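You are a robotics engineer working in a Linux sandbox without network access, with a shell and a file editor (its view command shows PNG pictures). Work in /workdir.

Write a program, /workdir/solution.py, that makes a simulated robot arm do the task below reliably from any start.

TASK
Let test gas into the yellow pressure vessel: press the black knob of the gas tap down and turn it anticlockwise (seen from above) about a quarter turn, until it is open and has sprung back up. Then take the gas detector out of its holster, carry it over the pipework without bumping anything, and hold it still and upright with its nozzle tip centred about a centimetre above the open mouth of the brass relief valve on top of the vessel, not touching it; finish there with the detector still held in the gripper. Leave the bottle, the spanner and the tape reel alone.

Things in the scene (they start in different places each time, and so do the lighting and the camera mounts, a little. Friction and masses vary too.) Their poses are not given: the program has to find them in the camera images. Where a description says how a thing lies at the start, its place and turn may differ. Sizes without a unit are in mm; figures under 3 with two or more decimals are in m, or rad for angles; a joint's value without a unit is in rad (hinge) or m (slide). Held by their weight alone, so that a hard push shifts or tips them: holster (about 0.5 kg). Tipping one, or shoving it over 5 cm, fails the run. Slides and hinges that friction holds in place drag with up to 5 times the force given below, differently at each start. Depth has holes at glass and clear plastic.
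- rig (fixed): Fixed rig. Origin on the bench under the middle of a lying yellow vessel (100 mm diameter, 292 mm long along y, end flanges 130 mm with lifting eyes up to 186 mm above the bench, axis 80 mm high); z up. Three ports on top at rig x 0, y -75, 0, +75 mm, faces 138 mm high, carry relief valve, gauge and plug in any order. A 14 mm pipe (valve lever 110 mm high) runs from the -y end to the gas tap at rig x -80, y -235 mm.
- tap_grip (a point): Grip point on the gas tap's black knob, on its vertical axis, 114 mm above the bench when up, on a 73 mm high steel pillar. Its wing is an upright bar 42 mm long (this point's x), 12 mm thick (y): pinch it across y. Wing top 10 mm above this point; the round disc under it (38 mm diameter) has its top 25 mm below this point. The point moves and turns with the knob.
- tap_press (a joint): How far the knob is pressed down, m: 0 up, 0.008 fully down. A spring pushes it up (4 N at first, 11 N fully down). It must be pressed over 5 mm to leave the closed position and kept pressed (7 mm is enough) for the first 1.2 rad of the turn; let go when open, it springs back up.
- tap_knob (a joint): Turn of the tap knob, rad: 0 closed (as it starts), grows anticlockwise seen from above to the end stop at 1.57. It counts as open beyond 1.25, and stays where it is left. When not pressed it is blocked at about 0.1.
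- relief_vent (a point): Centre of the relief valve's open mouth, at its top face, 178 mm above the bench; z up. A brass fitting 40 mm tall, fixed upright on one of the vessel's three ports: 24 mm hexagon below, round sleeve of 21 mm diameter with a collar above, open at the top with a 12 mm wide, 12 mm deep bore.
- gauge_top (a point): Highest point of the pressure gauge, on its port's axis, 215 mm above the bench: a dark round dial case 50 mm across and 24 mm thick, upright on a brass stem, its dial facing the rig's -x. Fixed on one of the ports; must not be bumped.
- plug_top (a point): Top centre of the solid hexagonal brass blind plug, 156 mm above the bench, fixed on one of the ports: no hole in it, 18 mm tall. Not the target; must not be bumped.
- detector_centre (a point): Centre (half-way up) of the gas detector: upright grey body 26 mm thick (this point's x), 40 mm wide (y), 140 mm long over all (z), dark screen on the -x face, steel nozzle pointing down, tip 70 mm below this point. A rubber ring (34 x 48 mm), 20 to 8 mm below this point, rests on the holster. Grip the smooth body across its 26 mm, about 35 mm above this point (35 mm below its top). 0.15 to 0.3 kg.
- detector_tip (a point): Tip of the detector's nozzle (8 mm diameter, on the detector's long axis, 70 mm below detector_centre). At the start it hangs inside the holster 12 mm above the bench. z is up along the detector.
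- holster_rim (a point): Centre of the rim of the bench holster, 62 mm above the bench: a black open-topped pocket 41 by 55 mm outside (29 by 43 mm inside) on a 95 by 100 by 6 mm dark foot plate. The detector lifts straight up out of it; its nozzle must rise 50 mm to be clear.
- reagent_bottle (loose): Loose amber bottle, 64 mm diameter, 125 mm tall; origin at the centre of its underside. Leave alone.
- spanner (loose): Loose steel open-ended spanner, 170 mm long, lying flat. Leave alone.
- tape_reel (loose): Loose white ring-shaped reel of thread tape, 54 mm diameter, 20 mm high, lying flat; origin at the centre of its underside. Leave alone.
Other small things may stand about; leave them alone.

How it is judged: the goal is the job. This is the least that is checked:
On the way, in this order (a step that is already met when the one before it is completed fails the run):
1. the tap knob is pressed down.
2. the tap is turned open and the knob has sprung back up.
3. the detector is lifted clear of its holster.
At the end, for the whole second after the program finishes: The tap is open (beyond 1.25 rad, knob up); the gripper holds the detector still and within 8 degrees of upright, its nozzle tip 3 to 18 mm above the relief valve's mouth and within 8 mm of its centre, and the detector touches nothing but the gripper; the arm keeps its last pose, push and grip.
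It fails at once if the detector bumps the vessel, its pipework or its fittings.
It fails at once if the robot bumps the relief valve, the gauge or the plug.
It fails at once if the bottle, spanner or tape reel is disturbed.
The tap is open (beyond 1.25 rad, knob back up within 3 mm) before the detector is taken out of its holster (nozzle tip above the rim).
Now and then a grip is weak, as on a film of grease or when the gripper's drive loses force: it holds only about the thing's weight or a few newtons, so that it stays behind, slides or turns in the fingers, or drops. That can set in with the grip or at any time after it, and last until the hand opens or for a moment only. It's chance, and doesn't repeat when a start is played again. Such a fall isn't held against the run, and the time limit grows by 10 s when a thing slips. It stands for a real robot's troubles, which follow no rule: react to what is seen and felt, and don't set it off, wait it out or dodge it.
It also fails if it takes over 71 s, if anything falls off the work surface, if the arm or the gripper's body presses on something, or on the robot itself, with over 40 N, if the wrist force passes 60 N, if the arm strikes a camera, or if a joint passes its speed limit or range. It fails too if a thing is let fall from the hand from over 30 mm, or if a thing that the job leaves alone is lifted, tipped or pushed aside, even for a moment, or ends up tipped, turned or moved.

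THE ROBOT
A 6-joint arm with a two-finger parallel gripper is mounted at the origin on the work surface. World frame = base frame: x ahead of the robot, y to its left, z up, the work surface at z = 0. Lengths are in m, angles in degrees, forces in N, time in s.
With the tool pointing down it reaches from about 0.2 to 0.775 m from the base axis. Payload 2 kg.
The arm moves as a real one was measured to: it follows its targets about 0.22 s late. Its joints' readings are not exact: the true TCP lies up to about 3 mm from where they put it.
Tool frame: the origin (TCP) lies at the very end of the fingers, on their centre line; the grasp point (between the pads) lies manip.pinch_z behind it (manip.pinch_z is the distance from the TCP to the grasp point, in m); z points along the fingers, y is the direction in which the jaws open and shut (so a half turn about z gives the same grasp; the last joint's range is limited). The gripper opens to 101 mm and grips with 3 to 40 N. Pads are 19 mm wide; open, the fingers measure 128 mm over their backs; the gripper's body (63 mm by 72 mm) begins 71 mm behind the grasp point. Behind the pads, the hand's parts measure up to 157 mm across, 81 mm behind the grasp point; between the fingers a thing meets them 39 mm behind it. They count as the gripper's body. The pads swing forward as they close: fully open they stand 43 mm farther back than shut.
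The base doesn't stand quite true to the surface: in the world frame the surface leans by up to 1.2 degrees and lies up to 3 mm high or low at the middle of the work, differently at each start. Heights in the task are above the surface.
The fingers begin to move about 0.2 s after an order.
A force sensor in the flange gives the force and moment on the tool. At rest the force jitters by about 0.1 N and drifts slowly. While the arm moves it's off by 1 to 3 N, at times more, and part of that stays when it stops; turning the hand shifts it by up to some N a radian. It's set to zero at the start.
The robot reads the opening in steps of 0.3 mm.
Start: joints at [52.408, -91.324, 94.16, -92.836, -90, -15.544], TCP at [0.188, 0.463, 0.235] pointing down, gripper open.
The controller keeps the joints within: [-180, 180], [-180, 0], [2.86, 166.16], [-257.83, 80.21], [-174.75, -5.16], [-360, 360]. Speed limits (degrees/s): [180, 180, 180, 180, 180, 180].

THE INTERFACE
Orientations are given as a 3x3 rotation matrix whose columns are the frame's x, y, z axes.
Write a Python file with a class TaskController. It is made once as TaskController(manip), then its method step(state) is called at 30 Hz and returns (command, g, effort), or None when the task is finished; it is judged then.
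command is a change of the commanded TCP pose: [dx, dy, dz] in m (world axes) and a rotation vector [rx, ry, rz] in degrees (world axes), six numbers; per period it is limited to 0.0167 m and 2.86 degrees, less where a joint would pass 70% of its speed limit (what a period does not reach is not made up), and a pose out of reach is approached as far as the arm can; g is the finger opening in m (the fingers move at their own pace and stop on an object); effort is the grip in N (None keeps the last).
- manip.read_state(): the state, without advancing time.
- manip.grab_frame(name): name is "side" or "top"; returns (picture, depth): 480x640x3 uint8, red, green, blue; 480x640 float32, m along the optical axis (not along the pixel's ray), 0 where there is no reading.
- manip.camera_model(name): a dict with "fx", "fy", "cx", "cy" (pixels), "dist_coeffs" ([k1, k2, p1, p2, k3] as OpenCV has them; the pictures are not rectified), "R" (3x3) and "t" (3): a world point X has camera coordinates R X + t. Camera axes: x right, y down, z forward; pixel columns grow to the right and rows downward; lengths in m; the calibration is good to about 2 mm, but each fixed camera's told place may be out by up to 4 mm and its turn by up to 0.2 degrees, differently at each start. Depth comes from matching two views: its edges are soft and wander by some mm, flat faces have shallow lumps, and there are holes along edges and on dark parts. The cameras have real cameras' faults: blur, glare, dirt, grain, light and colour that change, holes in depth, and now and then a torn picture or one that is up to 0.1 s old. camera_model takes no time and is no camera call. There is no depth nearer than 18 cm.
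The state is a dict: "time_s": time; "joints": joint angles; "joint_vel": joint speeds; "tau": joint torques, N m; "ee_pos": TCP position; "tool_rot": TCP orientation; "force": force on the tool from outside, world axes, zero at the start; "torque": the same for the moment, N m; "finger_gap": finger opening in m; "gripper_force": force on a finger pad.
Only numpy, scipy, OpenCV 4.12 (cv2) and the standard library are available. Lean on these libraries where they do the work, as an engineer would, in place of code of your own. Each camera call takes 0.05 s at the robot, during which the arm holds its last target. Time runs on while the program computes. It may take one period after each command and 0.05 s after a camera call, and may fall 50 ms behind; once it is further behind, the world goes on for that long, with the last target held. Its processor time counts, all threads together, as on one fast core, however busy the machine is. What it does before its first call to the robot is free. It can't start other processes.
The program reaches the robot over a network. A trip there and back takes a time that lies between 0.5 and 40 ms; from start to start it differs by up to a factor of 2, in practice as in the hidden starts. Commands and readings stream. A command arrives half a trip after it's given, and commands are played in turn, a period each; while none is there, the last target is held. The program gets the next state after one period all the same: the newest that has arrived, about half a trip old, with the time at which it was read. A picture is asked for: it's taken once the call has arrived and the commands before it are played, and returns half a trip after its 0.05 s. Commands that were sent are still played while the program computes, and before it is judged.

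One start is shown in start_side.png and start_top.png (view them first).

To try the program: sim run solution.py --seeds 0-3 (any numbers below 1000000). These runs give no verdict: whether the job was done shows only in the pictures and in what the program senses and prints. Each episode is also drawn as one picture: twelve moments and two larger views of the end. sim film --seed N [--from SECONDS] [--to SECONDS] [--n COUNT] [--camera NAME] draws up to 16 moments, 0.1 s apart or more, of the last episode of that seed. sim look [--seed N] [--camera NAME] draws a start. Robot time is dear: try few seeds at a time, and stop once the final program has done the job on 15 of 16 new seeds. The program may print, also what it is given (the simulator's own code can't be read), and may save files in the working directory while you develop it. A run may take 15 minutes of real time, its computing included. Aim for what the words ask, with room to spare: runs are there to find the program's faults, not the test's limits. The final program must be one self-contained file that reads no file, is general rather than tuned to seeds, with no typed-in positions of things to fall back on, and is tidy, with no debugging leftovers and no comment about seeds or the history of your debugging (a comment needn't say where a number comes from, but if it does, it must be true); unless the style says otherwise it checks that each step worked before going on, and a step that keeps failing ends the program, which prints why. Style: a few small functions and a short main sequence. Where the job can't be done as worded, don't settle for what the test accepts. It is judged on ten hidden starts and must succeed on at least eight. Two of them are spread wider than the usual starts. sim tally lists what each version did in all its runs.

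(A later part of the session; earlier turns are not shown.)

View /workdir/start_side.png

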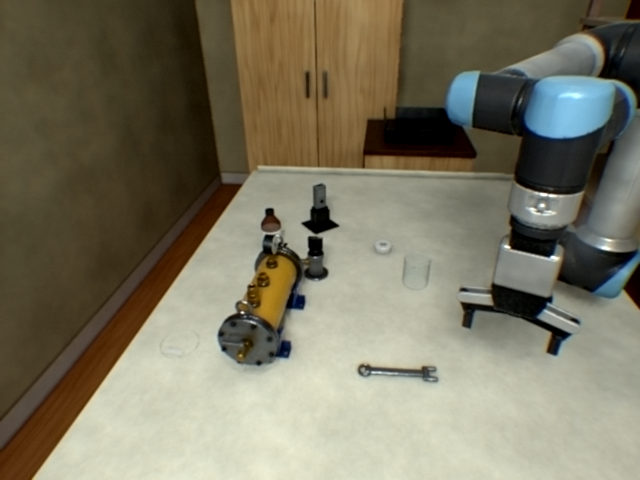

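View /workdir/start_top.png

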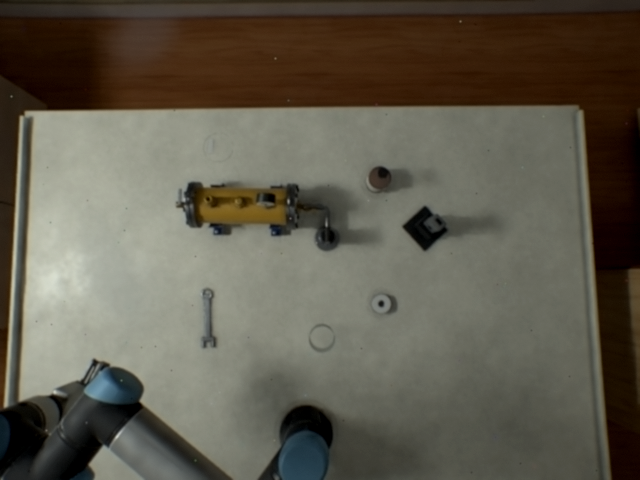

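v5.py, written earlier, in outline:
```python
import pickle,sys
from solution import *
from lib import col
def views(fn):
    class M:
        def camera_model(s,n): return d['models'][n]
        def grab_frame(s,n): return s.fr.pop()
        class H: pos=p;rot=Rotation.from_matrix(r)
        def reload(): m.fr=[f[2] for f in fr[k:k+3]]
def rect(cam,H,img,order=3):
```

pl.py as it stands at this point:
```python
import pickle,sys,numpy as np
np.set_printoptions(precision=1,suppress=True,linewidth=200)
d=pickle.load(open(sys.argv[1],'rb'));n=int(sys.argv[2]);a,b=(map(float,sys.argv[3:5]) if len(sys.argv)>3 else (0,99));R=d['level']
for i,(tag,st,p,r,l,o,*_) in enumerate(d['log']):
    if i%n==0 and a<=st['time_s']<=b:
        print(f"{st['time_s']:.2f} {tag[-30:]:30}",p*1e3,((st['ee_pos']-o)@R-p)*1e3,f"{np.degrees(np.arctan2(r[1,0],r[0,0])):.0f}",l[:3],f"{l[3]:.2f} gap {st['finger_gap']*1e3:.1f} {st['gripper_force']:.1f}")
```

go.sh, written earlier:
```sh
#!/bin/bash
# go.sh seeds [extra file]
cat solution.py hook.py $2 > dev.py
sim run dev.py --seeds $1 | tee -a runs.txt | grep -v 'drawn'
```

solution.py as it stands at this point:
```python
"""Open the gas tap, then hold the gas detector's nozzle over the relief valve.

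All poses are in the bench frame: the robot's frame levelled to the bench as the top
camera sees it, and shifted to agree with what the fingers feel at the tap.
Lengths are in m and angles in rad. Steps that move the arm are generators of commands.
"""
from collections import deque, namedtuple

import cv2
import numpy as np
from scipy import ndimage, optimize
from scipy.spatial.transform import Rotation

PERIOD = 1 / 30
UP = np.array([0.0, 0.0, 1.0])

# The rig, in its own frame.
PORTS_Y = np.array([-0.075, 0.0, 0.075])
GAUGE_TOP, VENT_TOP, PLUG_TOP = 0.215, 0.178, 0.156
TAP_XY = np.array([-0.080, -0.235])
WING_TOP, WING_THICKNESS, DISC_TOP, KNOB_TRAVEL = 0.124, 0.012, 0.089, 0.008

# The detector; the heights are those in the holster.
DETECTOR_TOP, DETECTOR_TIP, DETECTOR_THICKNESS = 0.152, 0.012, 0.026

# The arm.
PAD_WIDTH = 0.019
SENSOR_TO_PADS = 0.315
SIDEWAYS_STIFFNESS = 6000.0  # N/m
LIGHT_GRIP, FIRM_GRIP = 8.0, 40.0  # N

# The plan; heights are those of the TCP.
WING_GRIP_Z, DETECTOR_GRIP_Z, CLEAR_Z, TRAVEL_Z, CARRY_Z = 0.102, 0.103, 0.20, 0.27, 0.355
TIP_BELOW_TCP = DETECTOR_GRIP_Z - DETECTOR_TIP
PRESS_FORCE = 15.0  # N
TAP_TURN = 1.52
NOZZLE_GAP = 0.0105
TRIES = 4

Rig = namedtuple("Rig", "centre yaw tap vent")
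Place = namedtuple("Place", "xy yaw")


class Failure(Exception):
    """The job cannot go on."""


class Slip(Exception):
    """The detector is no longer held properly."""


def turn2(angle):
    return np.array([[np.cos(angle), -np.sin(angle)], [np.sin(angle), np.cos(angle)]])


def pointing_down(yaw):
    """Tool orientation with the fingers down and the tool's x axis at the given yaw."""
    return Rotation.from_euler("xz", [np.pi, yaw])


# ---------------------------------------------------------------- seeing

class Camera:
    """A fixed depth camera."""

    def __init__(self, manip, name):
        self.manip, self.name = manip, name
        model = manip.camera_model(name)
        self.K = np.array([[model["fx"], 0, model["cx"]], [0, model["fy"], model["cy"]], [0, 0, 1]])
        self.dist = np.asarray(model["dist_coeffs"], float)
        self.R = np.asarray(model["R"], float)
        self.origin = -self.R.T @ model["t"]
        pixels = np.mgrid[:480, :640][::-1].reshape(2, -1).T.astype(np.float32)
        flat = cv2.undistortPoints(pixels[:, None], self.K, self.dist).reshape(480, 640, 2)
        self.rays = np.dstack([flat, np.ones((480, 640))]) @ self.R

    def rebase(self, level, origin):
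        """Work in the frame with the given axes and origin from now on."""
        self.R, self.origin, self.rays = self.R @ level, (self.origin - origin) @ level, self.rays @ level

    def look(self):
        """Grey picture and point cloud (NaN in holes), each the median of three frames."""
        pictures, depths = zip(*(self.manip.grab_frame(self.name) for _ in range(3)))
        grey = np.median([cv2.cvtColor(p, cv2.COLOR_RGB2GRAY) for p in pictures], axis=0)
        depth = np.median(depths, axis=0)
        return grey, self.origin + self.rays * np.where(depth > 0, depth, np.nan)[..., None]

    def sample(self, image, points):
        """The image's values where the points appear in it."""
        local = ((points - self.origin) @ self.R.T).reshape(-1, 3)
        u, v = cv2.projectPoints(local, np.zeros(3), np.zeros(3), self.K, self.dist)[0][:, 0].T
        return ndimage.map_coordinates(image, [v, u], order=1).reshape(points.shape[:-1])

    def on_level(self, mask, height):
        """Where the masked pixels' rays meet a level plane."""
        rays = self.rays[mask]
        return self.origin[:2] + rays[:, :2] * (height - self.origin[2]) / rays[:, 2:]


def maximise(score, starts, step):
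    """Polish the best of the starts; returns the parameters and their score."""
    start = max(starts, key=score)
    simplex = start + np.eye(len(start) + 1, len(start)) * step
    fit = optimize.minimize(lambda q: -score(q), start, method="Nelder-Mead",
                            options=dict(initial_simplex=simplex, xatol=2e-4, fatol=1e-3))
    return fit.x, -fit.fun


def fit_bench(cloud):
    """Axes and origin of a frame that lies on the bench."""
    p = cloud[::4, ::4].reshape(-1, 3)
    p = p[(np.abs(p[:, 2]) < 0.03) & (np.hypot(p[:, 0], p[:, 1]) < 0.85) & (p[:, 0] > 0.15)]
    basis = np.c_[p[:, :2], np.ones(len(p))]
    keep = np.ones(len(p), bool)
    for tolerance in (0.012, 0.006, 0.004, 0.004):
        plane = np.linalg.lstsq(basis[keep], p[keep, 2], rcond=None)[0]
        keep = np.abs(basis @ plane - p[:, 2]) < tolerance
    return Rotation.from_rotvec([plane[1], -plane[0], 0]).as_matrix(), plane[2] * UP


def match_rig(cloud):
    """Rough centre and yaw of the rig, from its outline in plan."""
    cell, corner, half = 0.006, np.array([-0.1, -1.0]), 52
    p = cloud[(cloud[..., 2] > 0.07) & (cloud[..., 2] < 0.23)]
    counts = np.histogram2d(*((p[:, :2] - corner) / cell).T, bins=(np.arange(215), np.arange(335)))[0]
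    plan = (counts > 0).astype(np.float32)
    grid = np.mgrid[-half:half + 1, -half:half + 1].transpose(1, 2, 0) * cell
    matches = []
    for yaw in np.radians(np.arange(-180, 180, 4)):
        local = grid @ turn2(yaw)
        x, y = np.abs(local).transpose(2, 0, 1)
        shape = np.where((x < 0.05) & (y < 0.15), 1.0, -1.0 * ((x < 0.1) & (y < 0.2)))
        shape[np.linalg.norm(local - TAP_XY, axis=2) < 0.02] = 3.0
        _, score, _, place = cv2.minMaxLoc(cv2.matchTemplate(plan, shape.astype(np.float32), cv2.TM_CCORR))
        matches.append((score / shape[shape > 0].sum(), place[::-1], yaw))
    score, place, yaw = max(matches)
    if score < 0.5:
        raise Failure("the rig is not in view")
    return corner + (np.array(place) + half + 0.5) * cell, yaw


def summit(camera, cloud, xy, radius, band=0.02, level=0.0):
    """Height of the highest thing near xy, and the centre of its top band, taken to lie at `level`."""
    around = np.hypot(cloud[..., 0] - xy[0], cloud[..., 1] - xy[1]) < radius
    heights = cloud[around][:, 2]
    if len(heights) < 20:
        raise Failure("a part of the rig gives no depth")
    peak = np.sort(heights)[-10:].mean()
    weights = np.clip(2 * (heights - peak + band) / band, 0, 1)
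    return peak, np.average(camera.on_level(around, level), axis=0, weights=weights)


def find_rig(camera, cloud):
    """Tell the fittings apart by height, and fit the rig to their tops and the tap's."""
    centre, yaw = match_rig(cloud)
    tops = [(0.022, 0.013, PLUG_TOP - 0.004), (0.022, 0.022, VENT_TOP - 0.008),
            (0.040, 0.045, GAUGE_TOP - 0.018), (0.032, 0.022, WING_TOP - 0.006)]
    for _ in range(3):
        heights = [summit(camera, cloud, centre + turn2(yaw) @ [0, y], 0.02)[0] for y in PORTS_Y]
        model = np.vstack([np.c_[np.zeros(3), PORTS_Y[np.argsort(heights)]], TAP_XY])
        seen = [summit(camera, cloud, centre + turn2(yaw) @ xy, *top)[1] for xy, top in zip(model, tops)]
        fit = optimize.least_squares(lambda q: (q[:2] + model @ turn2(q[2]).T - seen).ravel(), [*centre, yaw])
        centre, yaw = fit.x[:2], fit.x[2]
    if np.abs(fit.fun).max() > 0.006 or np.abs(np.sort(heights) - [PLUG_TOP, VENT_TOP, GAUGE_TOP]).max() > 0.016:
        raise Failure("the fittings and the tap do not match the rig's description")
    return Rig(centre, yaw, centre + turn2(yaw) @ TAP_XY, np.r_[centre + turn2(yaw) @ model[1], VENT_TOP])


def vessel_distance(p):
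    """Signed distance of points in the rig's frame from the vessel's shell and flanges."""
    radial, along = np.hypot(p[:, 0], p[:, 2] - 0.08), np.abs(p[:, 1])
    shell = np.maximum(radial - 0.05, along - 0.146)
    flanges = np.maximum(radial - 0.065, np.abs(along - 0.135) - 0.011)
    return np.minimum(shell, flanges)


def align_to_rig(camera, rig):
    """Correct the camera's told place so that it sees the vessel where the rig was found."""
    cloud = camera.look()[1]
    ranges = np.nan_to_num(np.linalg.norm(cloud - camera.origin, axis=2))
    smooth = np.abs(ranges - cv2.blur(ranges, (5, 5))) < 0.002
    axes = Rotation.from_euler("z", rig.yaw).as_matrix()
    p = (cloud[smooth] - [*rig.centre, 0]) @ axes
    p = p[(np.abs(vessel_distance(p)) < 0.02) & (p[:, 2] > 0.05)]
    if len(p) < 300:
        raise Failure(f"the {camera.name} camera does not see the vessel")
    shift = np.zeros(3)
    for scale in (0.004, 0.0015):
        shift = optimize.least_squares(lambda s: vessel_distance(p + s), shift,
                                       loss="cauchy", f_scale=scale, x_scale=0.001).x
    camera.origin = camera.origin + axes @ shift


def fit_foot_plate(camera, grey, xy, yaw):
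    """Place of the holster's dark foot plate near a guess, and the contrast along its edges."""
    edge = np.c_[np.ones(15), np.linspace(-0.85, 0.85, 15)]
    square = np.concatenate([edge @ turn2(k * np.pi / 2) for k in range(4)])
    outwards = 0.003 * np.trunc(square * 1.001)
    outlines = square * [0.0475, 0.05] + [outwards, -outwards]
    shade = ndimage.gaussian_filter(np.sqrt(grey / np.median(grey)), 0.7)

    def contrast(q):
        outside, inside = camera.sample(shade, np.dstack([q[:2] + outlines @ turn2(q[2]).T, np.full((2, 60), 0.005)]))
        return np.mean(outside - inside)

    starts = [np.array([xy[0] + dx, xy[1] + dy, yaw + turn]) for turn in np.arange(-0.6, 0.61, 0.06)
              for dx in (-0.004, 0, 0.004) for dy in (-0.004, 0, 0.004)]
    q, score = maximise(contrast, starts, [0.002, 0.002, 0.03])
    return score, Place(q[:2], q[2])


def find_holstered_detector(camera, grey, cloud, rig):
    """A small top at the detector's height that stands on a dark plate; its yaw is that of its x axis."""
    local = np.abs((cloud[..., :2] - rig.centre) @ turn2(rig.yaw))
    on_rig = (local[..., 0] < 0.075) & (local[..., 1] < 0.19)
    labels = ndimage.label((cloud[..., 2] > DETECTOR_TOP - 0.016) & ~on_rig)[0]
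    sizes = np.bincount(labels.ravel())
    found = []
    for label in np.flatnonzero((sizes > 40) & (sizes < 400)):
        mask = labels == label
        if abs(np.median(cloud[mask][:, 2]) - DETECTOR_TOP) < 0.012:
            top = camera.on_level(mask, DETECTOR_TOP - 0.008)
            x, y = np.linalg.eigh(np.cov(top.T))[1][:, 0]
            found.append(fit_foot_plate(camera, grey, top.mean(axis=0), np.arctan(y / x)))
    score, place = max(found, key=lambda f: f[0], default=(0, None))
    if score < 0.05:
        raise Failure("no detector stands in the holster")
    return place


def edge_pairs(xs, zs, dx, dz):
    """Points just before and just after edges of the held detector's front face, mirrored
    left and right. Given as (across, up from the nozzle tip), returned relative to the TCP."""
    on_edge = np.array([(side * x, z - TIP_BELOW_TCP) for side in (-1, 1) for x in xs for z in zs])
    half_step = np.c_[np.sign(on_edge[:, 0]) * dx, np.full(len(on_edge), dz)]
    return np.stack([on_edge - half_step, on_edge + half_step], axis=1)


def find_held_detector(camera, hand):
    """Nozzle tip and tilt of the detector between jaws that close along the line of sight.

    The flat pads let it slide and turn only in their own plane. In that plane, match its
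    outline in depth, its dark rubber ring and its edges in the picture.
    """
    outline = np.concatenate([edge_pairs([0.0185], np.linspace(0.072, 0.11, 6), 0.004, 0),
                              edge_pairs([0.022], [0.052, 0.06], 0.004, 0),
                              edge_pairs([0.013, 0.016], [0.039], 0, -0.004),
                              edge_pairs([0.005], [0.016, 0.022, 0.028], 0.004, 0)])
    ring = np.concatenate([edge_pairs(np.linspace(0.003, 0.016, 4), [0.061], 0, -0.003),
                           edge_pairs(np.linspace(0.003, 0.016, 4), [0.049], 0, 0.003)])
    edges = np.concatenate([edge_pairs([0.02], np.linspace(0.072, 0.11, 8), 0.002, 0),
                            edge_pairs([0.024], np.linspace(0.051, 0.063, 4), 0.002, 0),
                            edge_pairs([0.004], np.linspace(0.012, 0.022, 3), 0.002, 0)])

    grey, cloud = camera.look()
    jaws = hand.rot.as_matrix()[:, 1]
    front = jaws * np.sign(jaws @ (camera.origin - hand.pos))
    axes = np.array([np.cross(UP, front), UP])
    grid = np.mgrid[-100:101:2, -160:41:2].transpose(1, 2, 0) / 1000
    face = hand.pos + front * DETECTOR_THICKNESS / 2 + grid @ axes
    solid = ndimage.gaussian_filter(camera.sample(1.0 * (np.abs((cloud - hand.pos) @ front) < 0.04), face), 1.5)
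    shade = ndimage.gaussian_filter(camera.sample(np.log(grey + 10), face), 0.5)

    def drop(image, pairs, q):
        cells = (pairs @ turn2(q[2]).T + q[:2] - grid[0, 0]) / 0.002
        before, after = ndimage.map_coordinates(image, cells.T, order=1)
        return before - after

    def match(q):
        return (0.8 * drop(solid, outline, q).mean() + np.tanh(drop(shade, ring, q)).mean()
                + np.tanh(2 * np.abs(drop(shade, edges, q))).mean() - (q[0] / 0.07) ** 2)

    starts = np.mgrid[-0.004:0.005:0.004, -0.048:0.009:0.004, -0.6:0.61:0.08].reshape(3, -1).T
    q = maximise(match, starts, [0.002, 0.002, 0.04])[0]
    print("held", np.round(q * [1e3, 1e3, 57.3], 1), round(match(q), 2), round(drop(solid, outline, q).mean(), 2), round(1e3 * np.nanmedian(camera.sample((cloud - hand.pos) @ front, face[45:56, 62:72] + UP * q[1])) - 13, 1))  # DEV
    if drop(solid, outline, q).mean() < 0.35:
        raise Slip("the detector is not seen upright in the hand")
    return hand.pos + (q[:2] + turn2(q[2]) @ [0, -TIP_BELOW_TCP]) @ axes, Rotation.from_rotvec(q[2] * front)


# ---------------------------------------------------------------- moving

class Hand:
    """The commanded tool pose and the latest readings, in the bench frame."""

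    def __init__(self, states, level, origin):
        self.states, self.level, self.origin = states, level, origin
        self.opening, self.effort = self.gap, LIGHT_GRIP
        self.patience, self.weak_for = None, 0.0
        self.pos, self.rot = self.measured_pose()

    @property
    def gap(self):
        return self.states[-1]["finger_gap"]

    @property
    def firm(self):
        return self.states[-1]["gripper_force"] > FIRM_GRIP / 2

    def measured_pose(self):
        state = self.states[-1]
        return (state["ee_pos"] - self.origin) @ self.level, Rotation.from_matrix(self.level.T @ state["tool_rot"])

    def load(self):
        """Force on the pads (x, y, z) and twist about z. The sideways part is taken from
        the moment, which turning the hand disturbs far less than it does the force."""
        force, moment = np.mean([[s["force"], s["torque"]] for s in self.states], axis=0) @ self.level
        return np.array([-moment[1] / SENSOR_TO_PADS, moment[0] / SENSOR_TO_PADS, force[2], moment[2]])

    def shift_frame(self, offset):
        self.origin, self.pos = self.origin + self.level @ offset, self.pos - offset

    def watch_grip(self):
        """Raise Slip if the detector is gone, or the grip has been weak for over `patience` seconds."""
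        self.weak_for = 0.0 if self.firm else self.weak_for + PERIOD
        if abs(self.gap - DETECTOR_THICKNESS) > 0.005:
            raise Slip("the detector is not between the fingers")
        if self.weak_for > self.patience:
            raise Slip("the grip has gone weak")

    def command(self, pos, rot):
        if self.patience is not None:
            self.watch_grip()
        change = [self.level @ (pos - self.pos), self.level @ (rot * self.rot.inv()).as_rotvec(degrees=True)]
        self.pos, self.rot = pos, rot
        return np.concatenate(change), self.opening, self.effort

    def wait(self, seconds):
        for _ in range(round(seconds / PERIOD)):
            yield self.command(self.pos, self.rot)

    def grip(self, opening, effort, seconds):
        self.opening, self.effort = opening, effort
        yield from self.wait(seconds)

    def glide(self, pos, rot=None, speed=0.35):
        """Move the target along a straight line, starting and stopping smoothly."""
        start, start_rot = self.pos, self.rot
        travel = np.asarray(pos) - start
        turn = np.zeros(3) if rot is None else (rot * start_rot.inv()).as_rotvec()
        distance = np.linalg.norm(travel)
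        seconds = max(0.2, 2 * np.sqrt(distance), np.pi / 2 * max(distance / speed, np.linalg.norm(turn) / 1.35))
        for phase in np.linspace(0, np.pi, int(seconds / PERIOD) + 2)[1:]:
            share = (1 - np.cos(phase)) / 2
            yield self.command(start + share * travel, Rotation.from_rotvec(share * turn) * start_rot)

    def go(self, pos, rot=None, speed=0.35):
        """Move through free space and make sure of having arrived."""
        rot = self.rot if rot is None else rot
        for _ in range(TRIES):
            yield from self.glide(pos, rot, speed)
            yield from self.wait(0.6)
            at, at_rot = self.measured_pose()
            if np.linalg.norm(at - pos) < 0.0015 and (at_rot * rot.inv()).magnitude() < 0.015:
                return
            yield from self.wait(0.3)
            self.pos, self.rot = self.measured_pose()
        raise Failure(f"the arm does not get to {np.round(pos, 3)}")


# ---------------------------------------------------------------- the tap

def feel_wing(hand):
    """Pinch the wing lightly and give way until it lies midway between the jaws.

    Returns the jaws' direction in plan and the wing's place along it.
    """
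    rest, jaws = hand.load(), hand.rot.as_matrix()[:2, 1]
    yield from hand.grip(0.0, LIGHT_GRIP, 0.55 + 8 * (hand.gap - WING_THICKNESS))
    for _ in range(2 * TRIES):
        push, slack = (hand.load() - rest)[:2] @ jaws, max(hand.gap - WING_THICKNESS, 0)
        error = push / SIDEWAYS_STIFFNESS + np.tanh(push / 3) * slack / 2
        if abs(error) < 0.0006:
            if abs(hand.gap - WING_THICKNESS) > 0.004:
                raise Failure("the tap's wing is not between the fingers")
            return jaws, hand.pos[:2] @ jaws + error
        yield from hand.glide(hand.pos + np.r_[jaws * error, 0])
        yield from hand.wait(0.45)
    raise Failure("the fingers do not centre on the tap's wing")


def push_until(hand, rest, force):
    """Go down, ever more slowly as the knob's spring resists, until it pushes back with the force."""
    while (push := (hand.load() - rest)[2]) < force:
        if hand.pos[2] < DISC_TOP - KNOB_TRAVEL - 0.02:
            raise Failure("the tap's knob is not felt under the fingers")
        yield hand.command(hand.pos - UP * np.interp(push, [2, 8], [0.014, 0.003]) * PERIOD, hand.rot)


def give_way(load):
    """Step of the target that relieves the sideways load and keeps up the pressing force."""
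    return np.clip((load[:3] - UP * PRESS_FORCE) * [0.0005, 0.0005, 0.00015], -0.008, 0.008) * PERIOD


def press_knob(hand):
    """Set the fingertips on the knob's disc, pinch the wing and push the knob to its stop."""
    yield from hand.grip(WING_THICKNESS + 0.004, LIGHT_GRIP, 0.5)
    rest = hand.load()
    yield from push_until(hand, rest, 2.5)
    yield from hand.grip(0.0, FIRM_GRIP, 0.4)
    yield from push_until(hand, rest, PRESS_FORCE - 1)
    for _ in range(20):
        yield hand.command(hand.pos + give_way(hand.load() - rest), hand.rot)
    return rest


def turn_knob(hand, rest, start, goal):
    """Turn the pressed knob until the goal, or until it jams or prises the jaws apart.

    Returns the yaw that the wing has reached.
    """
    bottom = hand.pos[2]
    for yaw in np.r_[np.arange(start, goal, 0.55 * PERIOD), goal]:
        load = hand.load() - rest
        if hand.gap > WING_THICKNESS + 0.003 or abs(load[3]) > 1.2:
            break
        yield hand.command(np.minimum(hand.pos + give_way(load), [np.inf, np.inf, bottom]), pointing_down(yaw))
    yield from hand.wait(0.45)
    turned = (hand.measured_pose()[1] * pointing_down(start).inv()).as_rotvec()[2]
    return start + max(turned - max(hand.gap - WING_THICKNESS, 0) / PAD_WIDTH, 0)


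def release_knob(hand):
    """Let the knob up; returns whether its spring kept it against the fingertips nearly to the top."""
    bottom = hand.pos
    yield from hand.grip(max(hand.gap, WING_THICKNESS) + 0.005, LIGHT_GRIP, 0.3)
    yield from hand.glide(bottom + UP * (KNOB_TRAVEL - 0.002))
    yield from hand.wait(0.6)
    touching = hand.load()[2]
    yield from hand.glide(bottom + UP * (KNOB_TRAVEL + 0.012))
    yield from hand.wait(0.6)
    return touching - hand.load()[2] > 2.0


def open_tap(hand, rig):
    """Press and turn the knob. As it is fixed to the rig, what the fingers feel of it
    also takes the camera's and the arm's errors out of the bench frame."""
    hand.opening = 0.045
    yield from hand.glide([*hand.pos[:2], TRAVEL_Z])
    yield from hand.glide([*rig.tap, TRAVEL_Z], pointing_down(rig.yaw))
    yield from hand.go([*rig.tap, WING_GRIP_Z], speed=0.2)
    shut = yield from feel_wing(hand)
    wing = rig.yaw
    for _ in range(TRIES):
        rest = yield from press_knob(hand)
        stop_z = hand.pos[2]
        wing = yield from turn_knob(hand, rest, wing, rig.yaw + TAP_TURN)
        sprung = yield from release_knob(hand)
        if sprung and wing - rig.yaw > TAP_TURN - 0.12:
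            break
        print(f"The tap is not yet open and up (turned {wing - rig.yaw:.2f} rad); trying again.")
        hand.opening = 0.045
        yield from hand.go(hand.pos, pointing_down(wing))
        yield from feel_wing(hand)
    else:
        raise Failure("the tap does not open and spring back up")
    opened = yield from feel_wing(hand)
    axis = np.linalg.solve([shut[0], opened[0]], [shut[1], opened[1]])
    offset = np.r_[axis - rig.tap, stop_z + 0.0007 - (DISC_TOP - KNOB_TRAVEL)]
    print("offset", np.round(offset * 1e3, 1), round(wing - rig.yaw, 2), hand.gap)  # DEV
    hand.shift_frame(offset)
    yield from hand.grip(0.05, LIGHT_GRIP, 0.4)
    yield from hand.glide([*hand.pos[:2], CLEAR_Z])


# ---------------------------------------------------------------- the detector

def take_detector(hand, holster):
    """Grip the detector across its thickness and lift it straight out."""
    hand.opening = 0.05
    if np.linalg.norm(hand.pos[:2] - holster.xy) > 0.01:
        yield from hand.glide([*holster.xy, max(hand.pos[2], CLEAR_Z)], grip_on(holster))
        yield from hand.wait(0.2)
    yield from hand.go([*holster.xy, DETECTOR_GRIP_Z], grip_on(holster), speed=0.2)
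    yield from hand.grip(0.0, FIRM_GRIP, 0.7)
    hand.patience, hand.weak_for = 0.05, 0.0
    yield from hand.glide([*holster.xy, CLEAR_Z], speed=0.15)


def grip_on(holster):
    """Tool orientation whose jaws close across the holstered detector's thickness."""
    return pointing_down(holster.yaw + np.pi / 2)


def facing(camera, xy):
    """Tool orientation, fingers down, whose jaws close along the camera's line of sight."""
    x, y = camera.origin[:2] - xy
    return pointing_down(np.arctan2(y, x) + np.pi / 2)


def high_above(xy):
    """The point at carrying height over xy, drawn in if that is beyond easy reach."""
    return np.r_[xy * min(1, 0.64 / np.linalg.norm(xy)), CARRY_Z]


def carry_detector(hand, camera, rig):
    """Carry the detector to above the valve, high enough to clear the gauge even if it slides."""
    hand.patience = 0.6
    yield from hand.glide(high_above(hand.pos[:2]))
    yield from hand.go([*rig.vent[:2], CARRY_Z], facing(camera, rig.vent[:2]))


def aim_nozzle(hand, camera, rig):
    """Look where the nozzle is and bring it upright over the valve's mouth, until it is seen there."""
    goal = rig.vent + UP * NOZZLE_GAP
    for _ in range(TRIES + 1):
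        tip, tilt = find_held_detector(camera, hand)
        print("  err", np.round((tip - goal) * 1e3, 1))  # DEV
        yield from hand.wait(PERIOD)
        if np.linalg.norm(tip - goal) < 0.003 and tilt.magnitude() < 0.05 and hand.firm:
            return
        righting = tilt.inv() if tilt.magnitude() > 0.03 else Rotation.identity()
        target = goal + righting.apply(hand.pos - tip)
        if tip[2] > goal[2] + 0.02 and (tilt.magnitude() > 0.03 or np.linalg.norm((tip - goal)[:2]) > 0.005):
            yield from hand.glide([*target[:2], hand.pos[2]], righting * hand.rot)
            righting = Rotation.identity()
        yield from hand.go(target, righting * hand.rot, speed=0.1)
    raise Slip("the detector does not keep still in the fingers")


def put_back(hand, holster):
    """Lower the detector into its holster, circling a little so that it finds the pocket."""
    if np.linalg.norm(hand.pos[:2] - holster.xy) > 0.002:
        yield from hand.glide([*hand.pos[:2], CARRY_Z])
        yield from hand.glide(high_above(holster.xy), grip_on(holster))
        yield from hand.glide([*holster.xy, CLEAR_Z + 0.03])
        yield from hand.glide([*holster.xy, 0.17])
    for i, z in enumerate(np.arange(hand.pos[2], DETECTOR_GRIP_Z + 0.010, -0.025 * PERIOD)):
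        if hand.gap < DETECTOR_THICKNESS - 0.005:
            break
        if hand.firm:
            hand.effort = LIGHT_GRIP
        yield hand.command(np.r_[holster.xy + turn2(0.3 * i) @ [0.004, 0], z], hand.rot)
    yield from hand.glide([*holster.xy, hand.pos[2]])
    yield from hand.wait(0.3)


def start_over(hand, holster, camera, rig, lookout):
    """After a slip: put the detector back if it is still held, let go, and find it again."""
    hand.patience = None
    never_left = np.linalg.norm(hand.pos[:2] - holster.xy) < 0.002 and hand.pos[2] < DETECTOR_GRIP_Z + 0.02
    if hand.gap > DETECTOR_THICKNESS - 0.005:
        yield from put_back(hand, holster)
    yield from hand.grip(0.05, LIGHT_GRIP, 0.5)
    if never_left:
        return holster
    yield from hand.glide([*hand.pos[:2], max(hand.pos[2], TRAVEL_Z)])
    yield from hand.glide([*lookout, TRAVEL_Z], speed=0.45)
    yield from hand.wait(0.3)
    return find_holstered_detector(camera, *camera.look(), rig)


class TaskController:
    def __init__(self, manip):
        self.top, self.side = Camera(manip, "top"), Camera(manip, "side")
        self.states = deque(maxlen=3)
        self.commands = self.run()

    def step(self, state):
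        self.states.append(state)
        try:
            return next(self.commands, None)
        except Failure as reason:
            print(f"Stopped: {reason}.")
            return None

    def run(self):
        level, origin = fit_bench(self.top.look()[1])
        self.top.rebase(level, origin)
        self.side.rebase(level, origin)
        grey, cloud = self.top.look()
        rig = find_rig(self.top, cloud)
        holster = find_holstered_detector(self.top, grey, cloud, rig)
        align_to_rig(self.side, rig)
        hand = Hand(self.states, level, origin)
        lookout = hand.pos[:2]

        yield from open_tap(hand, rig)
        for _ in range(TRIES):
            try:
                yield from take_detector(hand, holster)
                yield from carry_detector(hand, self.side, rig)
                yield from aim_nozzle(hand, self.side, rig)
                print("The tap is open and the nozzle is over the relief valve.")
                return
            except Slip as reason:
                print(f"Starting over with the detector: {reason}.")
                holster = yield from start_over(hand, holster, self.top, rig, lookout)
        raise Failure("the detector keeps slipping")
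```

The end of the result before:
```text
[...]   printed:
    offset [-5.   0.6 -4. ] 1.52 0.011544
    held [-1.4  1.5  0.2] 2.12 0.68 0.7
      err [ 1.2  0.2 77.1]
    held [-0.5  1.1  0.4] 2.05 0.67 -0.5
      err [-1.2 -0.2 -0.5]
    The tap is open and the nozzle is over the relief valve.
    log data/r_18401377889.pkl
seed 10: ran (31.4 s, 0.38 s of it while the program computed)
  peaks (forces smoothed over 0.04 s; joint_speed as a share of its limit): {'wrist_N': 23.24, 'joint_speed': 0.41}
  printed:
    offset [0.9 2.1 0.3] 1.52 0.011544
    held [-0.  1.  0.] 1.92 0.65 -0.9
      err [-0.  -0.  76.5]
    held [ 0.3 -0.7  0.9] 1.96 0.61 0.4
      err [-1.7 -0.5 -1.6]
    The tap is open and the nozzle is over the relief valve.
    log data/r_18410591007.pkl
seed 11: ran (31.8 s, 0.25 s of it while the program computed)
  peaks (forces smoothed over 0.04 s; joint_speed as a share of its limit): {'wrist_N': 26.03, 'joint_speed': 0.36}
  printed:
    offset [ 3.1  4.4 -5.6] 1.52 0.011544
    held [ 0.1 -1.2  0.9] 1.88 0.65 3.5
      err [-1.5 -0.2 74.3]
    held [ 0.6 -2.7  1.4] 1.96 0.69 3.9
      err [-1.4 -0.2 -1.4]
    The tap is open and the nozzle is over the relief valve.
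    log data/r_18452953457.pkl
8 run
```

```bash
cd /workdir; cat > fin.py <<'E'
from v5 import *
import re
t=open('runs.txt').read()
L=re.findall(r'seed (\d+): .*?log (\S+)',t,re.S)[-int(sys.argv[1]):]
A=[]
for s,fn in L:
    v=list(views(fn))
    if not v: continue
    d,cam,H,reload,fs=v[-1]
    def px(p): return cv2.projectPoints((p-cam.origin)@cam.R.T,np.zeros(3),np.zeros(3),cam.K,cam.dist)[0][:,0]
    vent=d['rig'][3];u0=px(vent[None])[0].round().astype(int)-[26,46]
    im=np.mean([f[0] for f in fs],0)[u0[1]:u0[1]+64,u0[0]:u0[0]+60,::-1]
    im=cv2.resize((255*(im/im.max())**.7).astype('u1'),None,fx=7,fy=7,interpolation=cv2.INTER_CUBIC)
    for q in px(np.array([vent,vent+UP*.0105])): cv2.circle(im,tuple(((q-u0+.5)*7).astype(int)),2,(255,0,255),-1)
    cv2.putText(im,s,(5,25),0,.9,(0,0,255),2);A.append(im)
    f=[l[1]['gripper_force'] for l in d['log'] if l[0].startswith(('carry','aim'))];print(s,round(min(f)),round(max(f)),end=' | ')
while len(A)%4:A.append(A[0]*0)
cv2.imwrite('t.png',np.vstack([np.hstack(A[i:i+4]) for i in range(0,len(A),4)]))
E
python3 fin.py 8; echo; python3 pl.py data/r_18350973528.pkl 2 22.9 24.8; python3 pl.py data/r_18452953457.pkl 8 8 19
```

View /workdir/t.png

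```text
4 36 36 | 5 35 35 | 6 36 36 | 7 36 36 | 8 36 36 | 9 36 36 | 10 36 36 | 11 35 36 | 
22.90 take_detector/grip/wait        [ 515.6 -249.3  103. ] [-0.   0.   0.1] 76 [-0.1 -0.   0.3] -0.00 gap 49.9 0.0
22.97 take_detector/grip/wait        [ 515.6 -249.3  103. ] [-0.   0.   0.1] 76 [-0.1 -0.   0.4] -0.00 gap 49.9 0.0
23.03 take_detector/grip/wait        [ 515.6 -249.3  103. ] [-0.  0.  0.] 76 [-0.1 -0.   0.4] -0.00 gap 49.9 0.0
23.10 take_detector/grip/wait        [ 515.6 -249.3  103. ] [-0.  -0.   0.1] 76 [-0.1 -0.   0.4] 0.00 gap 49.9 0.0
23.17 take_detector/grip/wait        [ 515.6 -249.3  103. ] [-0. -0.  0.] 76 [-0.  -0.1  0.3] -0.00 gap 45.9 0.0
23.23 take_detector/grip/wait        [ 515.6 -249.3  103. ] [-0.  0.  0.] 76 [-0.  -0.1  0.1] -0.00 gap 37.4 0.0
23.30 take_detector/grip/wait        [ 515.6 -249.3  103. ] [-0. -0. -0.] 76 [-0.  -0.1  0.2] -0.00 gap 29.0 0.0
23.37 take_detector/grip/wait        [ 515.6 -249.3  103. ] [ 0.  -0.   0.2] 76 [-1.6  0.6  4.1] -0.00 gap 25.3 35.7
23.43 take_detector/grip/wait        [ 515.6 -249.3  103. ] [ 0.  -0.   0.2] 76 [-1.2  0.5  3.1] 0.00 gap 25.3 35.7
23.50 take_detector/grip/wait        [ 515.6 -249.3  103. ] [ 0.  -0.   0.2] 76 [-1.1  0.5  3. ] 0.00 gap 25.3 35.7
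23.57 take_detector/grip/wait        [ 515.6 -249.3  103. ] [-0.  -0.   0.1] 76 [-0.9  0.3  2.2] 0.00 gap 25.6 26.6
23.63 take_detector/glide            [ 515.6 -249.3  104. ] [-0.  -0.  -0.9] 76 [-0.7  0.1  1.4] 0.01 gap 25.6 22.8
23.70 take_detector/glide            [ 515.6 -249.3  106.9] [-0.  -0.  -3.8] 76 [-0.7  0.1  1.4] 0.01 gap 25.6 22.5
23.77 take_detector/glide            [ 515.6 -249.3  111.7] [-0.1  0.  -8.5] 76 [-0.4 -0.1 -0. ] 0.01 gap 25.6 22.2
23.83 take_detector/glide            [ 515.6 -249.3  118.1] [ -0.2   0.1 -14.3] 76 [ 0.  -0.2 -2. ] 0.00 gap 25.6 22.2
23.90 take_detector/glide            [ 515.6 -249.3  125.8] [ -0.2   0.1 -20.2] 76 [ 0.3 -0.2 -2.6] 0.01 gap 25.6 22.2
23.97 take_detector/glide            [ 515.6 -249.3  134.7] [ -0.1   0.1 -25.8] 76 [ 0.3 -0.2 -2.9] 0.01 gap 25.6 22.2
24.03 take_detector/glide            [ 515.6 -249.3  144.2] [ -0.1   0.1 -30.7] 76 [ 0.2 -0.2 -2.9] 0.01 gap 25.6 22.2
24.10 take_detector/glide            [ 515.6 -249.3  154. ] [ -0.1   0.1 -34.4] 76 [ 0.  -0.1 -2.8] 0.00 gap 25.6 22.2
24.17 take_detector/glide            [ 515.6 -249.3  163.7] [ -0.    0.  -36.9] 76 [-0.1 -0.1 -2.2] -0.00 gap 25.6 17.8
24.23 take_detector/glide            [ 515.6 -249.3  172.9] [  0.   -0.  -37.9] 76 [-0.2 -0.  -1.4] 0.00 gap 25.3 20.1
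24.30 take_detector/glide            [ 515.6 -249.3  181.2] [  0.1  -0.1 -37.3] 76 [-0.2 -0.  -1.2] 0.00 gap 25.0 20.1
24.37 take_detector/glide            [ 515.6 -249.3  188.3] [  0.1  -0.1 -35.3] 76 [-0.2 -0.1 -0.5] 0.00 gap 21.5 0.0
24.43 start_over/grip/wait           [ 515.6 -249.3  188.3] [  0.3  -0.2 -26.1] 76 [-0.  -0.1  0.1] 0.00 gap 8.1 0.0
24.50 start_over/grip/wait           [ 515.6 -249.3  188.3] [  0.3  -0.2 -17.5] 76 [-0.1 -0.1  0.3] 0.00 gap 0.0 0.0
24.57 start_over/grip/wait           [ 515.6 -249.3  188.3] [  0.4  -0.3 -10.6] 76 [-0.1 -0.1  0.5] 0.00 gap 0.0 0.0
24.63 start_over/grip/wait           [ 515.6 -249.3  188.3] [ 0.3 -0.2 -6.2] 76 [-0.1 -0.1  0.3] 0.00 gap 0.3 0.0
24.70 start_over/grip/wait           [ 515.6 -249.3  188.3] [ 0.2 -0.1 -3.5] 76 [-0.1 -0.1  0.4] 0.00 gap 8.1 0.0
24.77 start_over/grip/wait           [ 515.6 -249.3  188.3] [ 0.1 -0.1 -2. ] 76 [-0.1 -0.1  0.2] -0.00 gap 16.5 0.0
8.00 open_tap/feel_wing/wait        [ 395.9 -190.2  102. ] [ 0.  -0.2  0.1] -10 [-0.3  3.3  4. ] -0.04 gap 11.9 6.6
8.27 open_tap/feel_wing/wait        [ 395.9 -190.2  102. ] [ 0.1 -0.1  0.2] -10 [-0.7  1.3  3.8] -0.05 gap 11.9 6.6
8.53 open_tap/press_knob/grip/wait  [ 395.9 -190.2  102. ] [ 0.1 -0.1  0.1] -10 [-0.8  1.   3.8] -0.04 gap 11.9 6.6
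8.80 open_tap/press_knob/grip/wait  [ 395.9 -190.2  102. ] [ 0. -0. -0.] -10 [0.  0.  0.2] 0.02 gap 15.9 0.0
9.07 open_tap/press_knob/push_until [ 395.9 -190.2   99.2] [ 0.  -0.1  2.6] -10 [0.  0.  0.3] 0.01 gap 15.9 0.0
9.33 open_tap/press_knob/push_until [ 395.9 -190.2   95.5] [-0.  -0.   3.6] -10 [0.  0.  0.4] 0.02 gap 15.9 0.0
9.60 open_tap/press_knob/push_until [ 395.9 -190.2   91.7] [ 0.  -0.   3.7] -10 [0.  0.  0.4] 0.01 gap 15.9 0.0
9.87 open_tap/press_knob/push_until [ 395.9 -190.2   88. ] [ 0.  -0.   3.7] -10 [0.  0.  0.9] 0.02 gap 15.9 0.0
10.13 open_tap/press_knob/push_until [ 395.9 -190.2   84.3] [ 0.  -0.   3.7] -10 [0.  0.  0.7] 0.02 gap 15.9 0.0
10.40 open_tap/press_knob/push_until [ 395.9 -190.2   80.5] [ 0.  -0.1  3.7] -10 [0.  0.  0.4] 0.02 gap 15.9 0.0
10.67 open_tap/press_knob/grip/wait  [ 395.9 -190.2   78.7] [ 0.1 -0.1  2. ] -10 [-1.5  1.5  5.1] 0.03 gap 15.9 2.5
10.93 open_tap/press_knob/grip/wait  [ 395.9 -190.2   78.7] [ 0.2 -0.   0.5] -10 [-1.3  2.9  7.2] -0.07 gap 11.2 37.4
11.20 open_tap/press_knob/push_until [ 395.9 -190.2   77.6] [0.2 0.  1.2] -10 [-1.5  2.9  7.5] -0.07 gap 11.2 37.4
11.47 open_tap/press_knob/push_until [ 395.9 -190.2   76.7] [0.2 0.  1.2] -10 [-1.8  3.2  8.3] -0.07 gap 11.2 37.6
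11.73 open_tap/press_knob/push_until [ 395.9 -190.2   75.9] [ 0.2 -0.   1.2] -10 [-2.   3.4  9. ] -0.06 gap 11.2 37.8
12.00 open_tap/press_knob/push_until [ 395.9 -190.2   75.1] [ 0.2 -0.   1.2] -10 [-2.3  3.6 10. ] -0.06 gap 11.2 37.9
12.27 open_tap/press_knob            [ 395.8 -190.1   74.4] [ 0.3 -0.1  1.3] -10 [-4.3  5.3 16.1] -0.06 gap 11.2 39.6
12.53 open_tap/press_knob            [ 394.9 -189.1   74.7] [ 1.2 -1.1  0.9] -10 [-6.7  7.1 24.4] -0.06 gap 11.2 40.8
12.80 open_tap/press_knob            [ 394.6 -188.7   74.8] [ 1.2 -1.1  0.9] -10 [ 1.8 -0.4 12.2] -0.06 gap 11.2 38.0
13.07 open_tap/turn_knob             [ 395.1 -189.1   74.6] [ 0.6 -0.7  1.2] -6 [ 4.1 -3.  10.1] -0.07 gap 11.2 37.4
13.33 open_tap/turn_knob             [ 395.5 -189.4   74.4] [ 0.4 -0.6  1.2] 2 [ 0.4 -1.9 13.7] -0.11 gap 11.2 38.1
13.60 open_tap/turn_knob             [ 395.2 -189.6   74.5] [ 0.7 -0.9  1.1] 11 [-3.1 -1.  17.8] -0.11 gap 11.2 38.9
13.87 open_tap/turn_knob             [ 394.9 -189.8   74.5] [ 1.  -0.9  1.1] 19 [-0.6 -3.1 14.4] -0.11 gap 11.2 38.0
14.13 open_tap/turn_knob             [ 395.1 -190.4   74.4] [ 0.8 -0.7  1.2] 28 [ 2.3 -4.1 12. ] -0.12 gap 11.2 37.4
14.40 open_tap/turn_knob             [ 395.4 -190.8   74.3] [ 0.7 -0.6  1.2] 36 [ 1.6 -2.6 13.9] -0.12 gap 11.2 38.0
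14.67 open_tap/turn_knob             [ 395.5 -191.    74.4] [ 0.8 -0.8  1.2] 44 [ 0.4 -1.2 16.8] -0.12 gap 11.2 38.6
14.93 open_tap/turn_knob             [ 395.6 -191.2   74.4] [ 0.9 -0.9  1.2] 53 [ 1.6 -1.7 15.5] -0.12 gap 11.2 38.3
15.20 open_tap/turn_knob             [ 396.  -191.5   74.4] [ 0.8 -0.7  1.2] 61 [ 3.  -2.4 13.8] -0.12 gap 11.2 37.8
15.47 open_tap/turn_knob             [ 396.3 -191.8   74.3] [ 0.7 -0.7  1.2] 70 [ 2.6 -1.6 14.5] -0.13 gap 11.2 38.1
15.73 open_tap/turn_knob/wait        [ 396.6 -191.9   74.3] [ 0.8 -0.8  1.2] 77 [ 2.  -0.3 16.7] -0.13 gap 11.2 38.5
16.00 open_tap/turn_knob/wait        [ 396.6 -191.9   74.3] [ 1.1 -0.8  1.2] 77 [ 2.3 -0.1 15.9] -0.12 gap 11.2 38.5
16.27 pen_tap/release_knob/grip/wait [ 396.6 -191.9   74.3] [ 1.1 -0.8  1.1] 77 [ 3.  -1.  12.9] -0.11 gap 11.9 10.8
16.53 open_tap/release_knob/glide    [ 396.6 -191.9   75.5] [ 0.6 -0.6 -0.4] 77 [ 0.2 -0.7 10. ] -0.02 gap 16.8 4.9
16.80 open_tap/release_knob/wait     [ 396.6 -191.9   80.3] [ 0.5 -0.6 -2.9] 77 [ 0.3 -1.1  8.2] -0.02 gap 16.8 3.9
17.07 open_tap/release_knob/wait     [ 396.6 -191.9   80.3] [ 0.4 -0.5  0.1] 77 [ 0.5 -1.7  5.2] -0.03 gap 16.8 2.6
17.33 open_tap/release_knob/glide    [ 396.6 -191.9   80.9] [ 0.4 -0.6 -0.1] 77 [ 0.8 -2.1  4.7] -0.03 gap 16.8 2.4
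17.60 open_tap/release_knob/wait     [ 396.6 -191.9   94.3] [  0.1  -0.3 -10.4] 77 [ 0.8 -1.7  1.7] -0.03 gap 16.8 0.0
17.87 open_tap/release_knob/wait     [ 396.6 -191.9   94.3] [ 0.1 -0.1 -1.6] 77 [-0.   0.1  0.4] -0.00 gap 16.8 0.0
18.13 open_tap/release_knob/wait     [ 396.6 -191.9   94.3] [ 0.  -0.1 -0.1] 77 [-0.   0.  -0.2] -0.00 gap 16.8 0.0
18.40 open_tap/feel_wing/grip/wait   [ 396.6 -191.9   94.3] [-0.  -0.  -0.1] 77 [-0.   0.  -0.4] -0.00 gap 16.8 0.0
18.67 open_tap/feel_wing/grip/wait   [ 396.6 -191.9   94.3] [ 0.8 -0.2  0.4] 77 [ 6.8 -1.2  0. ] -0.11 gap 11.5 11.9
18.93 open_tap/feel_wing/glide       [ 397.5 -192.1   94.3] [-0.1 -0.   0.4] 77 [ 6.8 -1.2 -0. ] -0.11 gap 11.5 11.9
```

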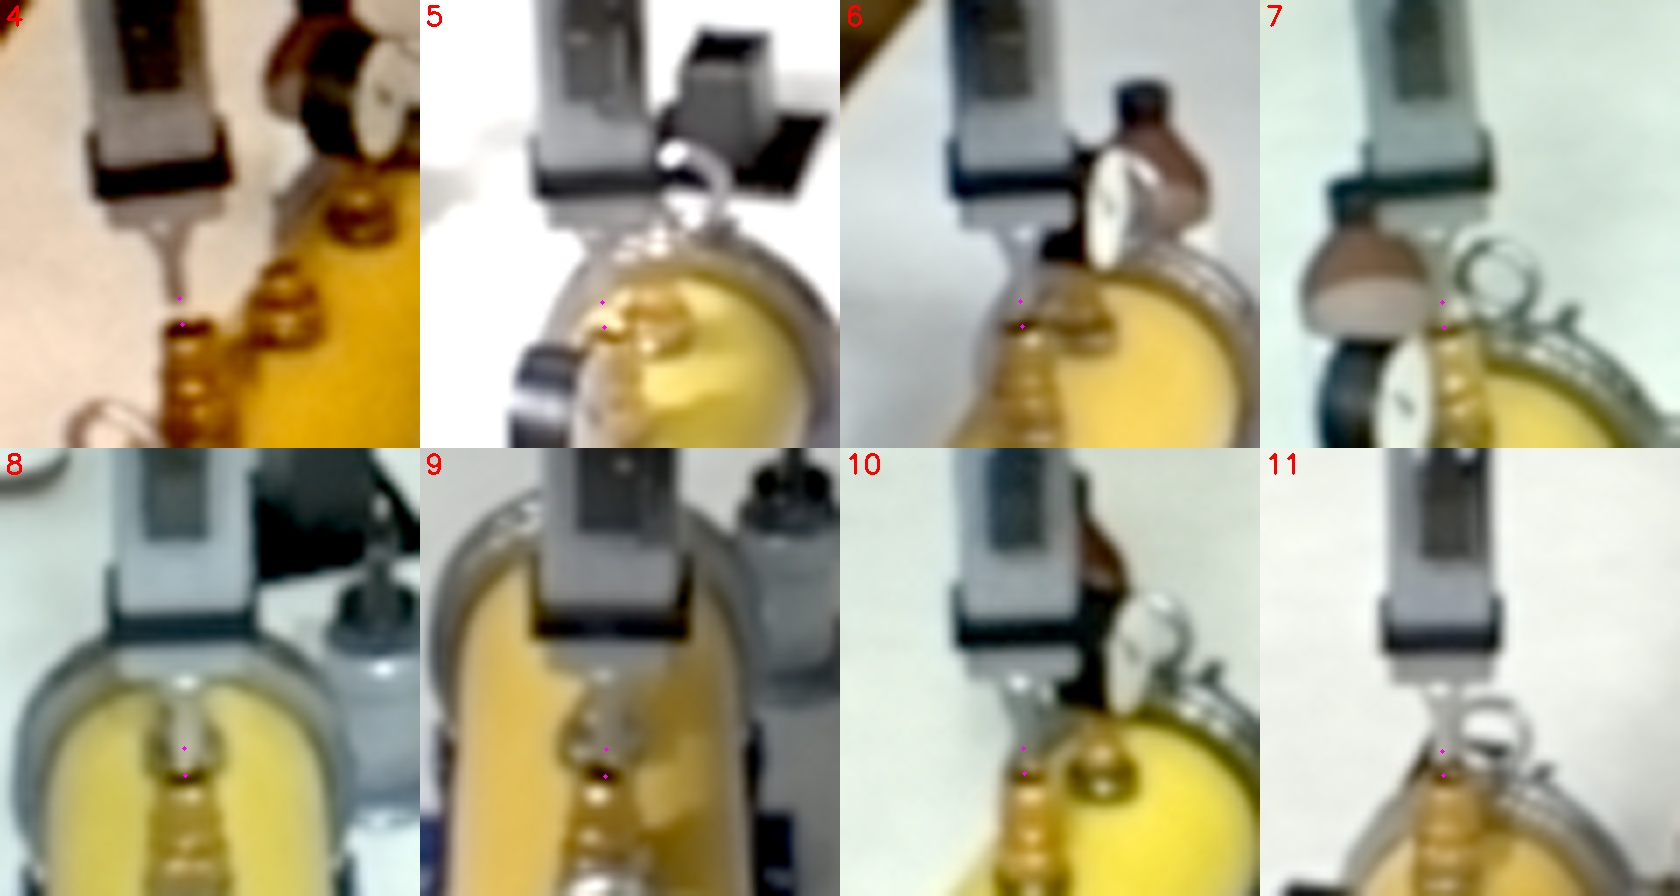

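```bash
cd /workdir; sed -i 's|> FIRM_GRIP / 2|> 0.77 * FIRM_GRIP|; s/\[0.0005, 0.0005, 0.00015\]/[0.0003, 0.0003, 0.00012]/' solution.py
cat > inj.py <<'E'
_S = dict(n=0, done=False, on=False)
def inject(c, st, names, h):
    d, g, e = c
    if MODE == 'tap':
        if 'turn_knob' in names: _S['n'] += 1
        if _S['n'] == 15: _S['on'] = True
        if 'release_knob' in names: _S['on'] = False; _S['n'] = 99
        return (d, g, 3.0) if _S['on'] else c
    if 'carry_detector' in names or _S['n']: _S['n'] += 1
    n = _S['n']
    if MODE in ('slide', 'slideweak') and 45 <= n < 45 + LEN: return d, 0.0263, 3.0
    if MODE in ('weak', 'slideweak') and n >= 45 and not _S['done']:
        if g > 0.03: _S['done'] = True
        return d, g, 3.0
    if MODE == 'drop' and LEN <= n < LEN + 8: return d, 0.030, e
    return c
E
mk(){ (echo "MODE='$1';LEN=$2"; cat inj.py) > i_$1.py; }; mk tap 0; mk slide 2; mk weak 0; mk slideweak 2
./go.sh 12 i_tap.py; ./go.sh 13 i_slide.py; ./go.sh 14-15 i_weak.py
```

```text
seed 12: ran (31.84 s, 0.31 s of it while the program computed)
  peaks (forces smoothed over 0.04 s; joint_speed as a share of its limit): {'wrist_N': 23.99, 'joint_speed': 0.44}
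  printed:
    offset [-1.5  1.  -1.8] 1.51 0.011856
    held [-1.7 -0.7 -0.2] 2.04 0.61 1.7
      err [ 1.9  0.8 74.8]
    held [-1.7 -1.  -0.2] 2.11 0.62 1.8
      err [-0.  -0.  -0.2]
    The tap is open and the nozzle is over the relief valve.
    log data/r_18628179853.pkl
    WEAK (12.1, 'open_', 6) (13.5, 'open_', 9) (14.8, 'open_', 9) 83
1 run
seed 13: ran (30.88 s, 0.41 s of it while the program computed)
  peaks (forces smoothed over 0.04 s; joint_speed as a share of its limit): {'wrist_N': 25.68, 'joint_speed': 0.4}
  printed:
    offset [-2.7  1.4 -2.3] 1.52 0.011544
    held [ -0.1 -21.    0.1] 2.14 0.66 0.1
      err [-0.  -0.  54.5]
    held [ -0.9 -20.8   0.6] 2.17 0.65 0.1
      err [-0.1 -0.   0.2]
    The tap is open and the nozzle is over the relief valve.
    log data/r_18695687588.pkl
    WEAK (24.8, 'carry', 1) (25.0, 'carry', 16) (25.1, 'carry', 3) 5
1 run
seed 14: ran (51.2 s, 0.53 s of it while the program computed)
  peaks (forces smoothed over 0.04 s; joint_speed as a share of its limit): {'wrist_N': 23.71, 'joint_speed': 0.42}
  printed:
    offset [ 3.2 -0.2 -1. ] 1.52 0.011856
    Starting over with the detector: the grip has gone weak.
    held [ 0.7 -0.5  0.2] 2.0 0.66 1.7
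      err [-1.  -0.2 75. ]
    held [-0.5 -1.  -0. ] 1.88 0.7 2.1
      err [ 1.5  0.4 -0.5]
    The tap is open and the nozzle is over the relief valve.
    log data/r_18777011393.pkl
    WEAK (25.2, 'carry', 1) (28.3, 'start', 4) (31.4, 'start', 4) 187
seed 15: ran (53.98 s, 0.4 s of it while the program computed)
  peaks (forces smoothed over 0.04 s; joint_speed as a share of its limit): {'wrist_N': 25.3, 'joint_speed': 0.44}
  printed:
    offset [ 1.3  0.6 -6.4] 1.52 0.011544
    Starting over with the detector: the grip has gone weak.
    held [-0.8 -4.1  0.5] 2.19 0.67 1.4
      err [ 0.1  0.  71.4]
    held [-0.7 -4.9  0.6] 2.08 0.66 1.9
      err [-0.3 -0.1 -0.8]
    The tap is open and the nozzle is over the relief valve.
    log data/r_18779917445.pkl
    WEAK (26.2, 'carry', 1) (29.2, 'start', 4) (47.4, 'carry', 12) 182
2 run
```

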